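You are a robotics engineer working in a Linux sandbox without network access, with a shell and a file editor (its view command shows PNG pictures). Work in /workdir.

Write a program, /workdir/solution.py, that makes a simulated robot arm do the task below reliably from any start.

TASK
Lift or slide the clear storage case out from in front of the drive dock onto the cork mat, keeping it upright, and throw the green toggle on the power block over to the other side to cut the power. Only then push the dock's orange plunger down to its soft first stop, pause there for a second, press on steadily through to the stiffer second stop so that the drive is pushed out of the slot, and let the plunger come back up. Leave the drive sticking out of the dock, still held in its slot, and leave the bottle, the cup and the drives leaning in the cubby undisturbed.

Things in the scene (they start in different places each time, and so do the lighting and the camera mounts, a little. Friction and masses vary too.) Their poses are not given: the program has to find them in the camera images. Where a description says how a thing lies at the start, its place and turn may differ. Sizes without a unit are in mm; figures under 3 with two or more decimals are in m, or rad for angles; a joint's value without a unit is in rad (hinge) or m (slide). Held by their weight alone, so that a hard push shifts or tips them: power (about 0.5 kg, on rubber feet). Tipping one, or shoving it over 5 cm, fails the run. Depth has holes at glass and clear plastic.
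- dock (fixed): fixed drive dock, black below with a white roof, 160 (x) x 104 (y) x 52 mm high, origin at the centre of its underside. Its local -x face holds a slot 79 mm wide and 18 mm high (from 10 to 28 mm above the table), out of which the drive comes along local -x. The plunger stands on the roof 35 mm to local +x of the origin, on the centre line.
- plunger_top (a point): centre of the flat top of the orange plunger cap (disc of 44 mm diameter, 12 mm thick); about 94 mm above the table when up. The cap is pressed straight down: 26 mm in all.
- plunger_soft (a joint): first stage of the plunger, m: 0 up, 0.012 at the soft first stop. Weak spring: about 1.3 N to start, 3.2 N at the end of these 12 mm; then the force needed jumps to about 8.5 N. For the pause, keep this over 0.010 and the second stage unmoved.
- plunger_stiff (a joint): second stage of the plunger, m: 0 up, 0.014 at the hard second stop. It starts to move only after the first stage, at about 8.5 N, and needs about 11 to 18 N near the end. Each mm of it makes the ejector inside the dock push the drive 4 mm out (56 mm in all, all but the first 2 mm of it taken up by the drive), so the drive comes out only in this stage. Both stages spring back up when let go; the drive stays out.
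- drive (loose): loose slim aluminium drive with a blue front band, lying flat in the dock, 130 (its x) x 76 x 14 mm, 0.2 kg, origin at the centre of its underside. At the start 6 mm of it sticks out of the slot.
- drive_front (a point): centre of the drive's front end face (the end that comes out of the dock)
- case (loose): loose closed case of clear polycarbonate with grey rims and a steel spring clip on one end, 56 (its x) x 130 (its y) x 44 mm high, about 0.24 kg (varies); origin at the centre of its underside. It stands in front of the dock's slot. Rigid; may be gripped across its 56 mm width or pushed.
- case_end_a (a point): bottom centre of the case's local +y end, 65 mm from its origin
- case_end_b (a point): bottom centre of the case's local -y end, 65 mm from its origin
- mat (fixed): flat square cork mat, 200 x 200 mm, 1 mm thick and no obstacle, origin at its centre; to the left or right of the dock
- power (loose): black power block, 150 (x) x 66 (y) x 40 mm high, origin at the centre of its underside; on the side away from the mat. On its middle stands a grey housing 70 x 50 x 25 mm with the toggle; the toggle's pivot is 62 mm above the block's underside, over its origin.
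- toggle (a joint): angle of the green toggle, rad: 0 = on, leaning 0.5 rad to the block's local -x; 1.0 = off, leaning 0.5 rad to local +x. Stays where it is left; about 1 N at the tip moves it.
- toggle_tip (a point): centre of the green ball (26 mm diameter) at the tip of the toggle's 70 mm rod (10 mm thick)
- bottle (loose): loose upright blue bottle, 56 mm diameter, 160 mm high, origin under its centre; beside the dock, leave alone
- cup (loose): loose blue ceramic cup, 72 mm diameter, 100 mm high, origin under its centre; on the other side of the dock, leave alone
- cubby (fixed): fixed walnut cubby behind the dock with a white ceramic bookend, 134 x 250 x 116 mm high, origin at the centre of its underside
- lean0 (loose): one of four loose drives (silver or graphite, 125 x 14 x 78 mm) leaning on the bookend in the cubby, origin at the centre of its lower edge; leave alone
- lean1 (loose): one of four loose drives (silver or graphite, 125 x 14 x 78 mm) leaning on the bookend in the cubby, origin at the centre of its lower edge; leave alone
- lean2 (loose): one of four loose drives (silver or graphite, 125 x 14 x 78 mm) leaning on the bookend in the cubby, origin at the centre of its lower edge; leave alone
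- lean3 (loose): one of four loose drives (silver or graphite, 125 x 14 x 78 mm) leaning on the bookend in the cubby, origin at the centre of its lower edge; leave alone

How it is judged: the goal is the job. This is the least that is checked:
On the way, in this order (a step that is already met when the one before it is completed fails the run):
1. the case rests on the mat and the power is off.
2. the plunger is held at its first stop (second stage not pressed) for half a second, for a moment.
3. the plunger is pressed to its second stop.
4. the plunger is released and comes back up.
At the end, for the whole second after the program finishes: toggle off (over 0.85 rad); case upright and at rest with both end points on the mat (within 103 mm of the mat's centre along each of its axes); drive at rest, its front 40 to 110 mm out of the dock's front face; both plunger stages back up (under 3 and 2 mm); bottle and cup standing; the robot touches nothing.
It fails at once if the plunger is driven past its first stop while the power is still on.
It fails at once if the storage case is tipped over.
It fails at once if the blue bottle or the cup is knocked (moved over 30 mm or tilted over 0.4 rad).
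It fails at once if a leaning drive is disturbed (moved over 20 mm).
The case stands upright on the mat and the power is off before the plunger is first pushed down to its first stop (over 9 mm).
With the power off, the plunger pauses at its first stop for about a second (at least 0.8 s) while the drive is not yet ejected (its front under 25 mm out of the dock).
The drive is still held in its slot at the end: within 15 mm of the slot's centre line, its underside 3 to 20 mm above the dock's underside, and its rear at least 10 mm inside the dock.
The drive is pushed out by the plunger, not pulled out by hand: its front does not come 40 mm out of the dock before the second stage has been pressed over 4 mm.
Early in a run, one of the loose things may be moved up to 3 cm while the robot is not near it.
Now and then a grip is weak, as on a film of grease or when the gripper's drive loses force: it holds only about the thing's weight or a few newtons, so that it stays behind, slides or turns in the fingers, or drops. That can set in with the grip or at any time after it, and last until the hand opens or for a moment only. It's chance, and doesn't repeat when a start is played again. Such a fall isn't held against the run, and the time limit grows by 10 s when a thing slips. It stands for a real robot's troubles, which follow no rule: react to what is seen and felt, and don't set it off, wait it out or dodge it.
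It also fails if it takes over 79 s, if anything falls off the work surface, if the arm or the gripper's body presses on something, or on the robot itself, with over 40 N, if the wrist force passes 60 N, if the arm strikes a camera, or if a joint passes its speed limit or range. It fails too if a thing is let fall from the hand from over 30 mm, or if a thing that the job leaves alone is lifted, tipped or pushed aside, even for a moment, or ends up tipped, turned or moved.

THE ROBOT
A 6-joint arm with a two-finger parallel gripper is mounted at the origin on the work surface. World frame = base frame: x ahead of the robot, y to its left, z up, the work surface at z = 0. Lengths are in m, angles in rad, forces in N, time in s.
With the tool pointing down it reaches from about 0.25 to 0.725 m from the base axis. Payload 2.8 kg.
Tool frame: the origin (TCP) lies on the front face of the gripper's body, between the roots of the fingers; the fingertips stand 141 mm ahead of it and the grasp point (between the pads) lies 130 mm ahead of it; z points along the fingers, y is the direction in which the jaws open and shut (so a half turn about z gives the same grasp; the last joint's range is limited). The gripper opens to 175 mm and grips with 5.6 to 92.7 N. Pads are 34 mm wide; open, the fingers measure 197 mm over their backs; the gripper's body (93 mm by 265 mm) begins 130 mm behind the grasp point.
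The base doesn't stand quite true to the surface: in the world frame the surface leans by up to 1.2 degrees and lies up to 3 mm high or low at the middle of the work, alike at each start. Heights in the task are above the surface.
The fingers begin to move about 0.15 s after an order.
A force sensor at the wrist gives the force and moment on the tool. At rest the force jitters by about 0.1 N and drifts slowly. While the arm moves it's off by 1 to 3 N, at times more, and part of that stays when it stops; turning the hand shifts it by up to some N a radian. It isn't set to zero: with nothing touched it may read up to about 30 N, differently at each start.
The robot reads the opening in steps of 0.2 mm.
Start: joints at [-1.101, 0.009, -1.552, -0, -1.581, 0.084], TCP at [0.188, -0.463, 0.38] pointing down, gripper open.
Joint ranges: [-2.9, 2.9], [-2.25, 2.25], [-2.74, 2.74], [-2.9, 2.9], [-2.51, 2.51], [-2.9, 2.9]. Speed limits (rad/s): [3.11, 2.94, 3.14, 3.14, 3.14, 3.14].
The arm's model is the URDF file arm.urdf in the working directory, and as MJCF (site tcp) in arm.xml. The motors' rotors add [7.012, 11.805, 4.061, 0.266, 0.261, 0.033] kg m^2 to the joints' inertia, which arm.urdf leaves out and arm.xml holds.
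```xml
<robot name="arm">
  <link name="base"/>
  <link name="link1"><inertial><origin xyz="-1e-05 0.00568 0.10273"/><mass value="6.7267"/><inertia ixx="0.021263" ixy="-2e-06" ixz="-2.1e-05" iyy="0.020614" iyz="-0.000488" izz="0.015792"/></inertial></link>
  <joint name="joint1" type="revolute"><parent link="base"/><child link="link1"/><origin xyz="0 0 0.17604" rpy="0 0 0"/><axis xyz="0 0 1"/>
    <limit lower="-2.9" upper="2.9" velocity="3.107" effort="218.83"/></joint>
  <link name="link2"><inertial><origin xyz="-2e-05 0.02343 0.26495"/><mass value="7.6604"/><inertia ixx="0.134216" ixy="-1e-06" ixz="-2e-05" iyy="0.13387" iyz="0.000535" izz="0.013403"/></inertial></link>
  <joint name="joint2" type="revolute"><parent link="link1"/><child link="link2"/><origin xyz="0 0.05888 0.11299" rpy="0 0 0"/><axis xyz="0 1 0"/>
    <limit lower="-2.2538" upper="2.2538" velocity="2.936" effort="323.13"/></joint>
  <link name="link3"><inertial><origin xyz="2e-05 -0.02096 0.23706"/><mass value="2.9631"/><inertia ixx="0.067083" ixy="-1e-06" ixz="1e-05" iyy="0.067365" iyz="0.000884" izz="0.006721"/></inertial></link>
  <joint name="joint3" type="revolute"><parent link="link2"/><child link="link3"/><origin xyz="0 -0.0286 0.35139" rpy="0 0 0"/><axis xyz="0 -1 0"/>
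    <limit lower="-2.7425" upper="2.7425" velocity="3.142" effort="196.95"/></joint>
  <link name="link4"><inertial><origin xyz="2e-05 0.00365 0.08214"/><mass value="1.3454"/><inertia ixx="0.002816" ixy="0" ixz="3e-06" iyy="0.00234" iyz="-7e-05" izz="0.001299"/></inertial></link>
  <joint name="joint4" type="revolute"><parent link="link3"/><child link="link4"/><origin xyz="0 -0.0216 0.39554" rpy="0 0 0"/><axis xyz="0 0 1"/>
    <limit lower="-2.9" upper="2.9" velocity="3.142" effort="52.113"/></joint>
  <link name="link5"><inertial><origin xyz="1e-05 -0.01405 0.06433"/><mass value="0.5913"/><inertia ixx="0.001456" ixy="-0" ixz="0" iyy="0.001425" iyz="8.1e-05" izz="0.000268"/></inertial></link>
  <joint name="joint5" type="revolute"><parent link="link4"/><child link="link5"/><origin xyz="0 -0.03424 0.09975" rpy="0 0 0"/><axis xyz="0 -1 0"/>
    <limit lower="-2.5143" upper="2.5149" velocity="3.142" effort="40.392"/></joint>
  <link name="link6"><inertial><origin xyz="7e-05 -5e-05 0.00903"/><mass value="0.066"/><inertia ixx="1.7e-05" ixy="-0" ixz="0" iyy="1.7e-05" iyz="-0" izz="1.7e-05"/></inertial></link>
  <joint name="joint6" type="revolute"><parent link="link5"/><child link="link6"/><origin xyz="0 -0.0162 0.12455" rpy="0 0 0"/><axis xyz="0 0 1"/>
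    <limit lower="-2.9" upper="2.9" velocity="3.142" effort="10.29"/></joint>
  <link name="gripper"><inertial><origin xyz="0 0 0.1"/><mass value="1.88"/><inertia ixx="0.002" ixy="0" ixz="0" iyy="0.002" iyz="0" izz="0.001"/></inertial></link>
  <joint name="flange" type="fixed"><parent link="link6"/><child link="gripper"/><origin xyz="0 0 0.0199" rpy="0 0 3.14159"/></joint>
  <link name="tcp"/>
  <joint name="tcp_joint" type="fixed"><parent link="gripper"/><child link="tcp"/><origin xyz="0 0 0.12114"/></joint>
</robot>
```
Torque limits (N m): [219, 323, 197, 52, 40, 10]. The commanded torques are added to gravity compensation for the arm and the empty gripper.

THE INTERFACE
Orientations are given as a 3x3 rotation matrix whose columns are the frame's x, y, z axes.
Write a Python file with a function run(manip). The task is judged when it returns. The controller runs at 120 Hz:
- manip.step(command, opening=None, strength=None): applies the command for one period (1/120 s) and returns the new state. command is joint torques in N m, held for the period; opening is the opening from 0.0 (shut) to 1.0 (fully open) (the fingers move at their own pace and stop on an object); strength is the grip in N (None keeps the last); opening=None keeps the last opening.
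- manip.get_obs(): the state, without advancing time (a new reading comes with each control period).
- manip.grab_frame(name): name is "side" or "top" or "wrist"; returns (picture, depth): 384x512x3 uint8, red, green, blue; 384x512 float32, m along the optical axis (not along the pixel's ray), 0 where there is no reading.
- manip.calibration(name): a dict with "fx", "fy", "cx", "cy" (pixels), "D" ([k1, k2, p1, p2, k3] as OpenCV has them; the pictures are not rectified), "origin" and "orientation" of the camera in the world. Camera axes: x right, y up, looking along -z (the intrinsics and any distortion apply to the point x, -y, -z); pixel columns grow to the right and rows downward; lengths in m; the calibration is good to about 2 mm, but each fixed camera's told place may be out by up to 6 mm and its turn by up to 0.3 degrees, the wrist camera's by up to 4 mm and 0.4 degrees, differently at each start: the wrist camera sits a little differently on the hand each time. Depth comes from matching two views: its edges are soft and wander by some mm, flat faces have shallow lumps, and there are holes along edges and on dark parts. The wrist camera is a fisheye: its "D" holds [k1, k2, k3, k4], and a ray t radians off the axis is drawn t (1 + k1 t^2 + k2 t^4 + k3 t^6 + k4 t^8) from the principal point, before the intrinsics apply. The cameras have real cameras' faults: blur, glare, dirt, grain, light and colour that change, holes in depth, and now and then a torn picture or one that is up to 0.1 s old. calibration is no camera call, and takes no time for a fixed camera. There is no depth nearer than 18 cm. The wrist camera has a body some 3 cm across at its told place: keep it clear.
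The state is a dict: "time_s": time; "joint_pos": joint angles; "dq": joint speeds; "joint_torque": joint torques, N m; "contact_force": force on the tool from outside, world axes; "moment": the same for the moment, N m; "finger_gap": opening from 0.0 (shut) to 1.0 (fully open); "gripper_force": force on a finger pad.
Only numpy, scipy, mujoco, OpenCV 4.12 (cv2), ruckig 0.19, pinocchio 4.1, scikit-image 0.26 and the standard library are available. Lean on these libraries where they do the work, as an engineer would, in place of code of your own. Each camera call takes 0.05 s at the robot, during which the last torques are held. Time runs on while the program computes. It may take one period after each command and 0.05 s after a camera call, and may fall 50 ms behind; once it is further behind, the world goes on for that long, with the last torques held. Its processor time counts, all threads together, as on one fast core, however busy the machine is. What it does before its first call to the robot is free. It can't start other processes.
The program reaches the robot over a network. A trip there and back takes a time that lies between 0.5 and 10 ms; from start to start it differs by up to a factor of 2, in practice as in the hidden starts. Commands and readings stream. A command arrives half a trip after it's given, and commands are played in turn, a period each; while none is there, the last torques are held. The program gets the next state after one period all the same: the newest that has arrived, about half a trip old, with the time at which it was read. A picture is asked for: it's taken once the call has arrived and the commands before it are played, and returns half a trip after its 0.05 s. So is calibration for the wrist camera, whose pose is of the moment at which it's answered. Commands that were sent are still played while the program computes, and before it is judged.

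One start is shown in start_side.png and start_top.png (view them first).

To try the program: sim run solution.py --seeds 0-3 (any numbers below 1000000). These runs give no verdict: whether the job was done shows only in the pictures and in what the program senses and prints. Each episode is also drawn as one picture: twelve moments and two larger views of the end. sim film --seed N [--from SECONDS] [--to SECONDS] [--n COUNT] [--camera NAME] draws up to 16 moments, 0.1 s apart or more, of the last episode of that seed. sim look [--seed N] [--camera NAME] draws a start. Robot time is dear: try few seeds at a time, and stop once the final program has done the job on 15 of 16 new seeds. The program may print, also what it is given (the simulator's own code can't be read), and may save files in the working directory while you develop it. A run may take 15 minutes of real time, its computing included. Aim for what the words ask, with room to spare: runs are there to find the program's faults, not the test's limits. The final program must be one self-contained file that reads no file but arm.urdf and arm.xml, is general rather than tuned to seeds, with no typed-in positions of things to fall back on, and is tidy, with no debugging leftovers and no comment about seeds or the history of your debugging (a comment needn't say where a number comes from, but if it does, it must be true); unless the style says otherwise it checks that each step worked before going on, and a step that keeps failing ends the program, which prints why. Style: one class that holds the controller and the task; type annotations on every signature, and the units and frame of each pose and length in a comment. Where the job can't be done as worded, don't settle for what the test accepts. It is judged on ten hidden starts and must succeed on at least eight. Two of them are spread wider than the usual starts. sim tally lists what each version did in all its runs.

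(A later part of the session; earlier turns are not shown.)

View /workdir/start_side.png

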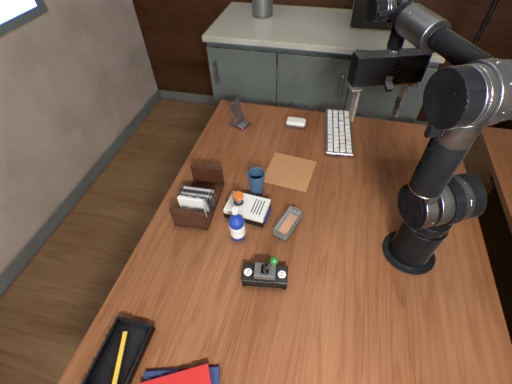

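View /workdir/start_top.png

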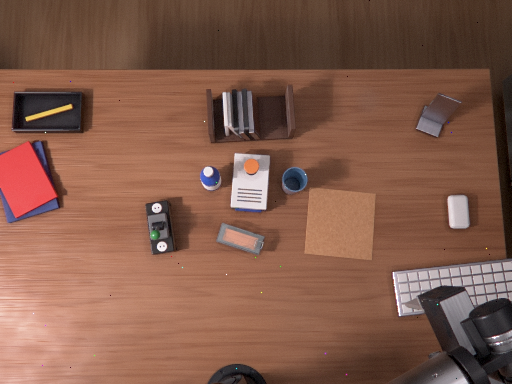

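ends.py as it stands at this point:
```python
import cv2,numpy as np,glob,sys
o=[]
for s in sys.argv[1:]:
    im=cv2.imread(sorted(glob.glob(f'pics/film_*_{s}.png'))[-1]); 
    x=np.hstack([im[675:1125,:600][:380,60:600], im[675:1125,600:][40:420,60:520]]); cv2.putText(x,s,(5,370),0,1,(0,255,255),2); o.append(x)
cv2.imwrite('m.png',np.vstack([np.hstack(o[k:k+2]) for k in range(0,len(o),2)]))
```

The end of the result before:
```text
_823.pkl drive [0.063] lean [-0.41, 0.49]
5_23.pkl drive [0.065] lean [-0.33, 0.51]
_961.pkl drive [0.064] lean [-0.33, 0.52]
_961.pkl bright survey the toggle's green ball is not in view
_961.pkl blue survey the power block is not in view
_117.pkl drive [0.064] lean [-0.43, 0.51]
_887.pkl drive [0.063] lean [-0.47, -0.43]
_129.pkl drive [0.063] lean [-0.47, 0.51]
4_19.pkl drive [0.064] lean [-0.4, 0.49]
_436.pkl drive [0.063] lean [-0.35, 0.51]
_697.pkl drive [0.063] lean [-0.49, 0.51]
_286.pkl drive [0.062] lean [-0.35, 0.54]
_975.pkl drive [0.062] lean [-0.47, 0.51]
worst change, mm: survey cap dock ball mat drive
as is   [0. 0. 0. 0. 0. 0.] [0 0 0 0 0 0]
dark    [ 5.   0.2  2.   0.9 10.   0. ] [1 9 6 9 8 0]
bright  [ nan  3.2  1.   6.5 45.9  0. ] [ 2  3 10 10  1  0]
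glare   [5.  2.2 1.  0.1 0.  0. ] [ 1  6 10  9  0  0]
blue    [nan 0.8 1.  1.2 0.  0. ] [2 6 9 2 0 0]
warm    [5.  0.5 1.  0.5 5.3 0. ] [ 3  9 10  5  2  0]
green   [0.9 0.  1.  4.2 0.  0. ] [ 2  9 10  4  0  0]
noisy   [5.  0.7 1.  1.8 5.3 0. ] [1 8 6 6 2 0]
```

```bash
cd /workdir; md5sum solution.py; sim run solution.py --seeds 2004 | grep -v -e drawn; sim run solution.py --seeds 3000-3003 | grep -v -e 'camera corrected' -e drawn -e printed
```

```text
d2adab76baba261a44e4214973070beb  solution.py
seed 2004: ran (45.28 s, 0.22 s of it while the program computed)
  peaks (forces smoothed over 0.04 s; joint_speed as a share of its limit): {'wrist_N': 27.02, 'joint_speed': 0.49}
  printed:
      6.1 s  wrist camera corrected by [0.7 2.2] mm
     16.1 s  toggle pushed from 0.04 to 1.02 rad
     20.1 s  fetching the case
     32.3 s  case 36 mm inside the mat, 214 mm clear of the drive
     38.5 s  first stop 8.2 mm down, 5.7 N
     40.9 s  second stop 15.5 mm further, 26.8 N
     43.6 s  drive 64 mm out, cap 94 mm high
     43.6 s  done
1 run
seed 3000: ran (44.5 s, 0.23 s of it while the program computed)
  peaks (forces smoothed over 0.04 s; joint_speed as a share of its limit): {'wrist_N': 26.28, 'joint_speed': 0.49}
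     16.3 s  toggle pushed from 0.06 to 1.01 rad
     20.3 s  fetching the case
     31.4 s  case 37 mm inside the mat, 122 mm clear of the drive
     37.7 s  first stop 9.3 mm down, 5.6 N
     40.1 s  second stop 15.5 mm further, 26.0 N
     42.8 s  drive 64 mm out, cap 94 mm high
     42.8 s  done
seed 3001: ran (46.98 s, 0.3 s of it while the program computed)
  peaks (forces smoothed over 0.04 s; joint_speed as a share of its limit): {'wrist_N': 26.97, 'joint_speed': 0.49}
     16.2 s  toggle pushed from 0.07 to 1.01 rad
     20.0 s  fetching the case
     32.0 s  case 34 mm inside the mat, 152 mm clear of the drive
     40.0 s  first stop 15.8 mm down, 5.7 N
     42.4 s  second stop 15.6 mm further, 26.7 N
     45.3 s  drive 63 mm out, cap 94 mm high
     45.3 s  done
seed 3002: ran (45.34 s, 0.37 s of it while the program computed)
  peaks (forces smoothed over 0.04 s; joint_speed as a share of its limit): {'wrist_N': 28.07, 'joint_speed': 0.49}
     15.8 s  toggle pushed from 0.10 to 1.01 rad
     19.6 s  fetching the case
     31.1 s  case 38 mm inside the mat, 173 mm clear of the drive
     38.5 s  first stop 12.7 mm down, 5.6 N
     40.8 s  second stop 15.6 mm further, 27.4 N
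     43.6 s  drive 62 mm out, cap 94 mm high
     43.6 s  done
seed 3003: ran (46.97 s, 0.42 s of it while the program computed)
  peaks (forces smoothed over 0.04 s; joint_speed as a share of its limit): {'wrist_N': 26.85, 'joint_speed': 0.49}
     16.8 s  toggle pushed from 0.03 to 0.99 rad
     20.5 s  fetching the case
     32.7 s  case 38 mm inside the mat, 161 mm clear of the drive
     40.1 s  first stop 12.5 mm down, 5.9 N
     42.5 s  second stop 15.6 mm further, 26.7 N
     45.3 s  drive 61 mm out, cap 94 mm high
     45.3 s  done
4 run
```

```bash
cd /workdir; for r in 3004-3007 3008-3011; do sim run solution.py --seeds $r | grep -v -e 'camera corrected' -e drawn -e printed; done; python ends.py $(seq 3000 3007)
```

View /workdir/m.png

```text
seed 3004: ran (46.3 s, 0.22 s of it while the program computed)
  peaks (forces smoothed over 0.04 s; joint_speed as a share of its limit): {'wrist_N': 26.95, 'joint_speed': 0.49}
     15.7 s  toggle pushed from 0.10 to 1.01 rad
     19.9 s  fetching the case
     31.6 s  case 43 mm inside the mat, 216 mm clear of the drive
     39.4 s  first stop 13.1 mm down, 5.6 N
     41.8 s  second stop 15.6 mm further, 26.8 N
     44.6 s  drive 64 mm out, cap 94 mm high
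     44.6 s  done
seed 3005: ran (47.63 s, 0.28 s of it while the program computed)
  peaks (forces smoothed over 0.04 s; joint_speed as a share of its limit): {'wrist_N': 26.98, 'joint_speed': 0.49}
     17.0 s  toggle pushed from 0.09 to 1.01 rad
     21.1 s  fetching the case
     32.8 s  case 40 mm inside the mat, 133 mm clear of the drive
     40.8 s  first stop 14.6 mm down, 5.3 N
     43.1 s  second stop 15.5 mm further, 26.7 N
     45.9 s  drive 63 mm out, cap 94 mm high
     45.9 s  done
seed 3006: ran (45.36 s, 0.21 s of it while the program computed)
  peaks (forces smoothed over 0.04 s; joint_speed as a share of its limit): {'wrist_N': 26.88, 'joint_speed': 0.49}
     15.7 s  toggle pushed from 0.09 to 1.02 rad
     20.0 s  fetching the case
     32.0 s  case 38 mm inside the mat, 276 mm clear of the drive
     38.6 s  first stop 9.0 mm down, 5.6 N
     40.9 s  second stop 15.6 mm further, 26.6 N
     43.6 s  drive 64 mm out, cap 95 mm high
     43.6 s  done
seed 3007: ran (46.32 s, 0.25 s of it while the program computed)
  peaks (forces smoothed over 0.04 s; joint_speed as a share of its limit): {'wrist_N': 27.22, 'joint_speed': 0.49}
     15.6 s  toggle pushed from 0.09 to 0.99 rad
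     19.8 s  fetching the case
     31.5 s  case 35 mm inside the mat, 233 mm clear of the drive
     39.4 s  first stop 13.1 mm down, 5.6 N
     41.8 s  second stop 15.6 mm further, 26.8 N
     44.6 s  drive 63 mm out, cap 94 mm high
     44.6 s  done
4 run
seed 3008: ran (44.13 s, 0.28 s of it while the program computed)
  peaks (forces smoothed over 0.04 s; joint_speed as a share of its limit): {'wrist_N': 26.6, 'joint_speed': 0.49}
     15.7 s  toggle pushed from 0.07 to 1.01 rad
     19.7 s  fetching the case
     30.5 s  case 35 mm inside the mat, 150 mm clear of the drive
     37.3 s  first stop 9.5 mm down, 5.6 N
     39.7 s  second stop 15.6 mm further, 26.3 N
     42.4 s  drive 64 mm out, cap 95 mm high
     42.4 s  done
seed 3009: ran (44.31 s, 0.33 s of it while the program computed)
  peaks (forces smoothed over 0.04 s; joint_speed as a share of its limit): {'wrist_N': 27.42, 'joint_speed': 0.49}
     15.7 s  toggle pushed from 0.12 to 1.02 rad
     19.3 s  fetching the case
     30.6 s  case 50 mm inside the mat, 159 mm clear of the drive
     37.5 s  first stop 10.6 mm down, 5.3 N
     39.8 s  second stop 15.6 mm further, 27.1 N
     42.6 s  drive 63 mm out, cap 94 mm high
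     42.6 s  done
seed 3010: ran (45.68 s, 0.53 s of it while the program computed)
  peaks (forces smoothed over 0.04 s; joint_speed as a share of its limit): {'wrist_N': 27.45, 'joint_speed': 0.49}
     15.5 s  toggle pushed from 0.13 to 1.02 rad
     19.2 s  fetching the case
     31.2 s  case 34 mm inside the mat, 116 mm clear of the drive
     38.8 s  first stop 13.3 mm down, 5.6 N
     41.1 s  second stop 15.6 mm further, 27.1 N
     44.0 s  drive 63 mm out, cap 94 mm high
     44.0 s  done
seed 3011: ran (47.95 s, 0.42 s of it while the program computed)
  peaks (forces smoothed over 0.04 s; joint_speed as a share of its limit): {'wrist_N': 27.42, 'joint_speed': 0.49}
     15.8 s  toggle pushed from 0.12 to 0.99 rad
     20.1 s  fetching the case
     32.9 s  case 35 mm inside the mat, 319 mm clear of the drive
     41.0 s  first stop 13.7 mm down, 5.3 N
     43.4 s  second stop 15.6 mm further, 27.0 N
     46.2 s  drive 62 mm out, cap 93 mm high
     46.2 s  done
4 run
```

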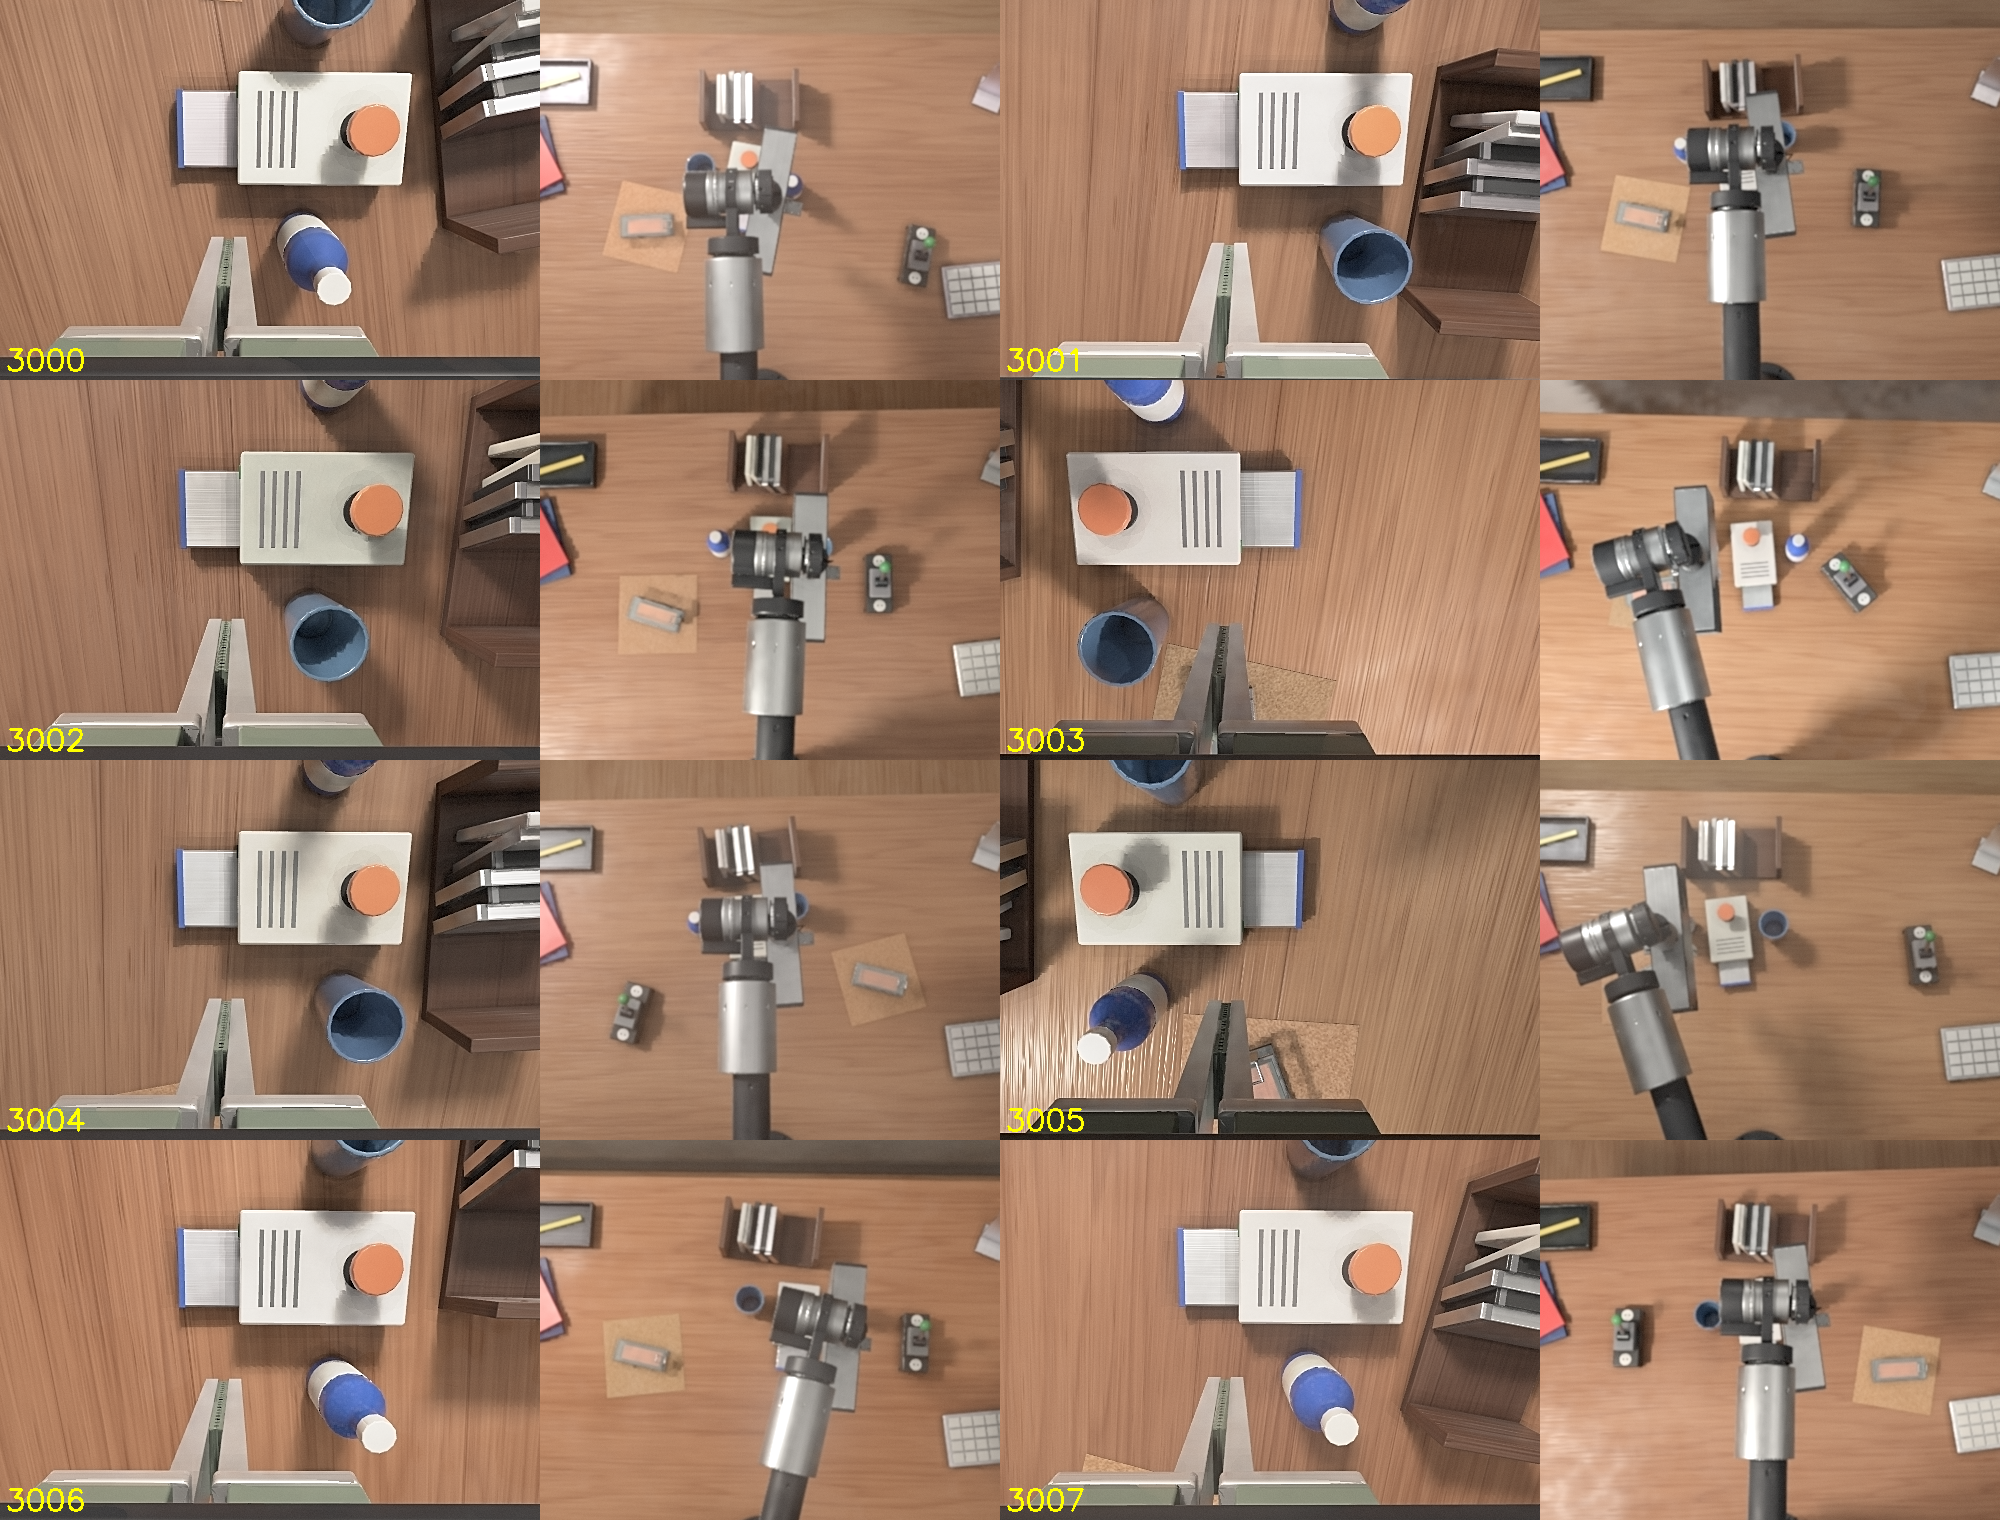

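```bash
cd /workdir; sim run solution.py --seeds 3012-3015 | grep -v -e 'camera corrected' -e drawn -e printed; python ends.py $(seq 3008 3015); md5sum solution.py; sim tally; sed -n 1,75p solution.py; grep -n -i -E 'seed|pickle|open\(|debug' solution.py
```

View /workdir/m.png

```text
seed 3012: ran (47.63 s, 0.38 s of it while the program computed)
  peaks (forces smoothed over 0.04 s; joint_speed as a share of its limit): {'wrist_N': 26.27, 'joint_speed': 0.49}
     15.9 s  toggle pushed from 0.10 to 0.99 rad
     20.4 s  fetching the case
     33.2 s  case 36 mm inside the mat, 245 mm clear of the drive
     40.8 s  first stop 13.7 mm down, 5.5 N
     43.1 s  second stop 15.5 mm further, 26.1 N
     45.9 s  drive 61 mm out, cap 94 mm high
     45.9 s  done
seed 3013: ran (45.22 s, 0.27 s of it while the program computed)
  peaks (forces smoothed over 0.04 s; joint_speed as a share of its limit): {'wrist_N': 27.62, 'joint_speed': 0.49}
     15.5 s  toggle pushed from 0.09 to 1.01 rad
     19.7 s  fetching the case
     31.8 s  case 42 mm inside the mat, 271 mm clear of the drive
     38.4 s  first stop 9.0 mm down, 5.5 N
     40.8 s  second stop 15.6 mm further, 27.5 N
     43.5 s  drive 64 mm out, cap 94 mm high
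     43.5 s  done
seed 3014: ran (49.05 s, 0.37 s of it while the program computed)
  peaks (forces smoothed over 0.04 s; joint_speed as a share of its limit): {'wrist_N': 27.68, 'joint_speed': 0.49}
     17.4 s  toggle pushed from 0.03 to 1.01 rad
     21.8 s  fetching the case
     34.7 s  case 42 mm inside the mat, 189 mm clear of the drive
     42.2 s  first stop 12.7 mm down, 5.6 N
     44.5 s  second stop 15.6 mm further, 27.2 N
     47.4 s  drive 62 mm out, cap 94 mm high
     47.4 s  done
seed 3015: ran (46.68 s, 0.25 s of it while the program computed)
  peaks (forces smoothed over 0.04 s; joint_speed as a share of its limit): {'wrist_N': 27.42, 'joint_speed': 0.49}
     15.5 s  toggle pushed from 0.07 to 0.99 rad
     19.4 s  fetching the case
     31.7 s  case 35 mm inside the mat, 179 mm clear of the drive
     39.8 s  first stop 14.8 mm down, 5.6 N
     42.1 s  second stop 15.6 mm further, 27.2 N
     45.0 s  drive 61 mm out, cap 94 mm high
     45.0 s  done
4 run
d2adab76baba261a44e4214973070beb  solution.py
version 1, probe.py: 1 runs, on seeds 0; peak wrist force 1 N, highest fall 0 mm, largest shift of a thing to be left alone 0 mm
version 2, dev.py: 1 runs, on seeds 0; peak wrist force 27 N, highest fall 0 mm, largest shift of a thing to be left alone 0 mm
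version 3, dev.py: 4 runs, on seeds 2,9,11,15; peak wrist force 28 N, highest fall 0 mm, largest shift of a thing to be left alone 0 mm
version 4, dev.py: 4 runs, on seeds 2,13,18,22; peak wrist force 27 N, highest fall 0 mm, largest shift of a thing to be left alone 0 mm
version 5, dev_along.py: 1 runs, on seeds 1; peak wrist force 26 N, highest fall 0 mm, largest shift of a thing to be left alone 0 mm
version 6, dev_drop.py: 1 runs, on seeds 27; peak wrist force 27 N, highest fall 3 mm, largest shift of a thing to be left alone 0 mm
version 7, solution.py: 8 runs, on seeds 1000-1007; peak wrist force 28 N, highest fall 0 mm, largest shift of a thing to be left alone 0 mm
version 8, solution.py: 8 runs, on seeds 2000-2007; peak wrist force 27 N, highest fall 0 mm, largest shift of a thing to be left alone 0 mm
version 9, dev.py: 1 runs, on seeds 2004; peak wrist force 2 N, highest fall 0 mm, largest shift of a thing to be left alone 0 mm
version 10, solution.py as it stands: 17 runs, on seeds 2004,3000-3015; peak wrist force 28 N, highest fall 0 mm, largest shift of a thing to be left alone 0 mm
"""Cut the power, move the storage case onto the mat and eject the drive from its dock.

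Units are m, rad, s and N. Unless a comment says otherwise, everything is in the world (base) frame:
  pose    [x, y, z, yaw]: a hand pose is the point between the fingertips, with the tool pointing
          down and its x axis at yaw; a thing's pose is its origin, with its local x axis at yaw.
  height  distance above the work surface, which is measured anew in every view.
  view    one rectified colour and depth picture with its camera and surface (see DockTask.look).
"""
from __future__ import annotations

import itertools
from collections import deque
from typing import Any, Callable

import cv2
import mujoco
import numpy as np
import ruckig
from scipy.spatial.transform import Rotation

Array = np.ndarray
View = dict[str, Any]
Size = tuple[float, float]  # extent along a thing's local x and y, m

# Controller
DT = 1 / 120  # s
KP, KD, KI = 400.0, 32.0, 2000.0  # joint acceleration per error: 1/s^2, 1/s, 1/s^3
JOINT_FRICTION = np.array([6.0, 8.5, 4.7, 1.2, 1.3, 0.27])  # N m of dry friction, fed forward
TRAVEL_SPEED, TURN_SPEED = 0.4, 1.5  # m/s, rad/s
JOINT_SPEED = 2.2  # rad/s
YAW_RANGE = 2.6  # rad either side of the hand's bearing from the base; inside the last joint's range
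REACH = (0.25, 0.76)  # m from the base axis, where things are looked for
COLLISION_FORCE = 38.0  # N of change during one move
TRIES = 3
SURFACE_LEVEL = 120.0  # grey level that every picture's work surface is scaled to; colour thresholds assume it

# Hand (m, tool frame)
FINGER_LENGTH, FINGER_THICKNESS, FINGER_WIDTH = 0.141, 0.011, 0.034
MAX_GAP = 0.175
BODY_SIZE = (0.093, 0.265)
GRIP_FORCE = 16.0  # N: ample for the case, and lets it yield if it is pressed on the table

# Things (m, each in its own frame)
DOCK_SIZE, DOCK_HEIGHT = (0.160, 0.104), 0.052
CAP_OFFSET, CAP_RADIUS, CAP_HEIGHT, CAP_THICKNESS = 0.035, 0.022, 0.094, 0.012
SOFT_TRAVEL, STIFF_TRAVEL = 0.012, 0.014
DRIVE_WIDTH, DRIVE_HEIGHT, DRIVE_PROUD = 0.076, 0.024, 0.006
CASE_SIZE, CASE_HEIGHT = (0.056, 0.130), 0.044
MAT_SIDE = 0.200
POWER_SIZE, POWER_HEIGHT = (0.150, 0.066), 0.040
PIVOT_HEIGHT, ROD_LENGTH, BALL_RADIUS = 0.062, 0.070, 0.013
TOGGLE_LEAN = 0.5  # rad from upright, at either end of the throw
BALL_HEIGHT = PIVOT_HEIGHT + ROD_LENGTH * np.cos(TOGGLE_LEAN)

# Heights of the fingertips above the surface (m)
TRAVEL_HEIGHT = 0.20  # clears the bottle, the tallest thing
GRIP_HEIGHT = 0.012
CARRY_LIFT = 0.014  # added to GRIP_HEIGHT


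def heading(yaw: float) -> Array:
    """Horizontal unit 3-vector at yaw (rad)."""
    return np.array([np.cos(yaw), np.sin(yaw), 0.0])


def shifted(pose: Array, x: float = 0.0, y: float = 0.0, z: float = 0.0, yaw: float = 0.0) -> Array:
    """The pose moved by x, y (m, along its own heading and to the left of it), z (m, up) and yaw (rad)."""
    return pose + np.r_[x * heading(pose[3]) + y * heading(pose[3] + np.pi / 2) + [0, 0, z], yaw]


def local_xy(pose: Array, points: Array) -> Array:
    """World points (m) in the horizontal frame of a pose; leading axes broadcast."""
    dx, dy = points[..., 0] - pose[..., 0], points[..., 1] - pose[..., 1]
    c, s = np.cos(pose[..., 3]), np.sin(pose[..., 3])
    return np.stack([c * dx + s * dy, c * dy - s * dx], axis=-1)
```

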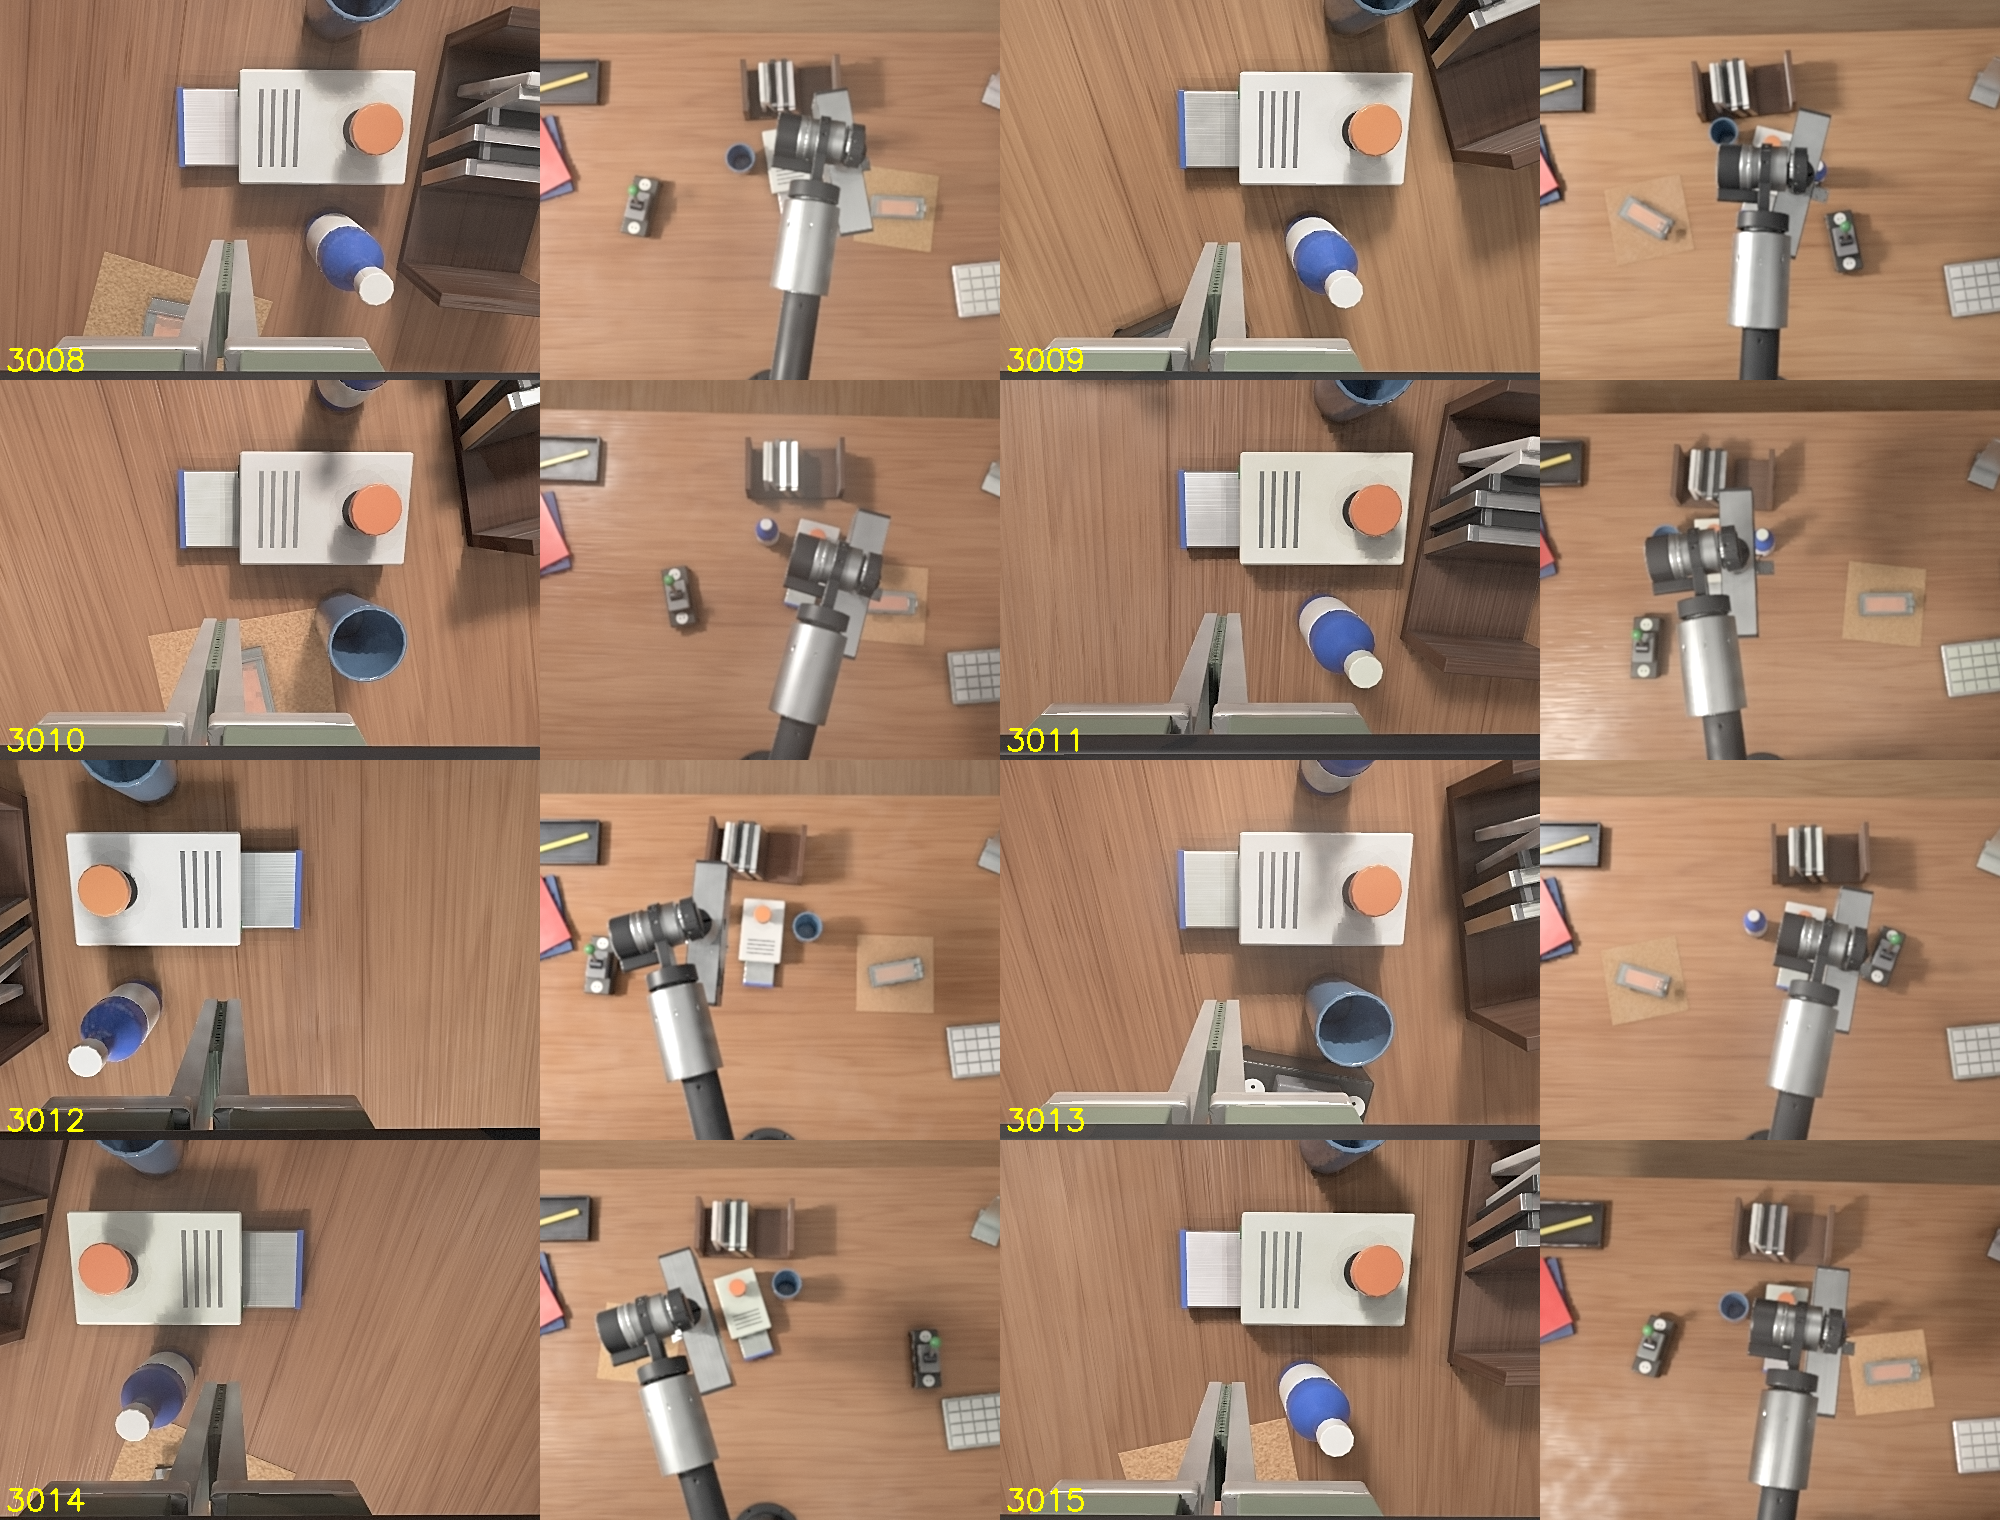

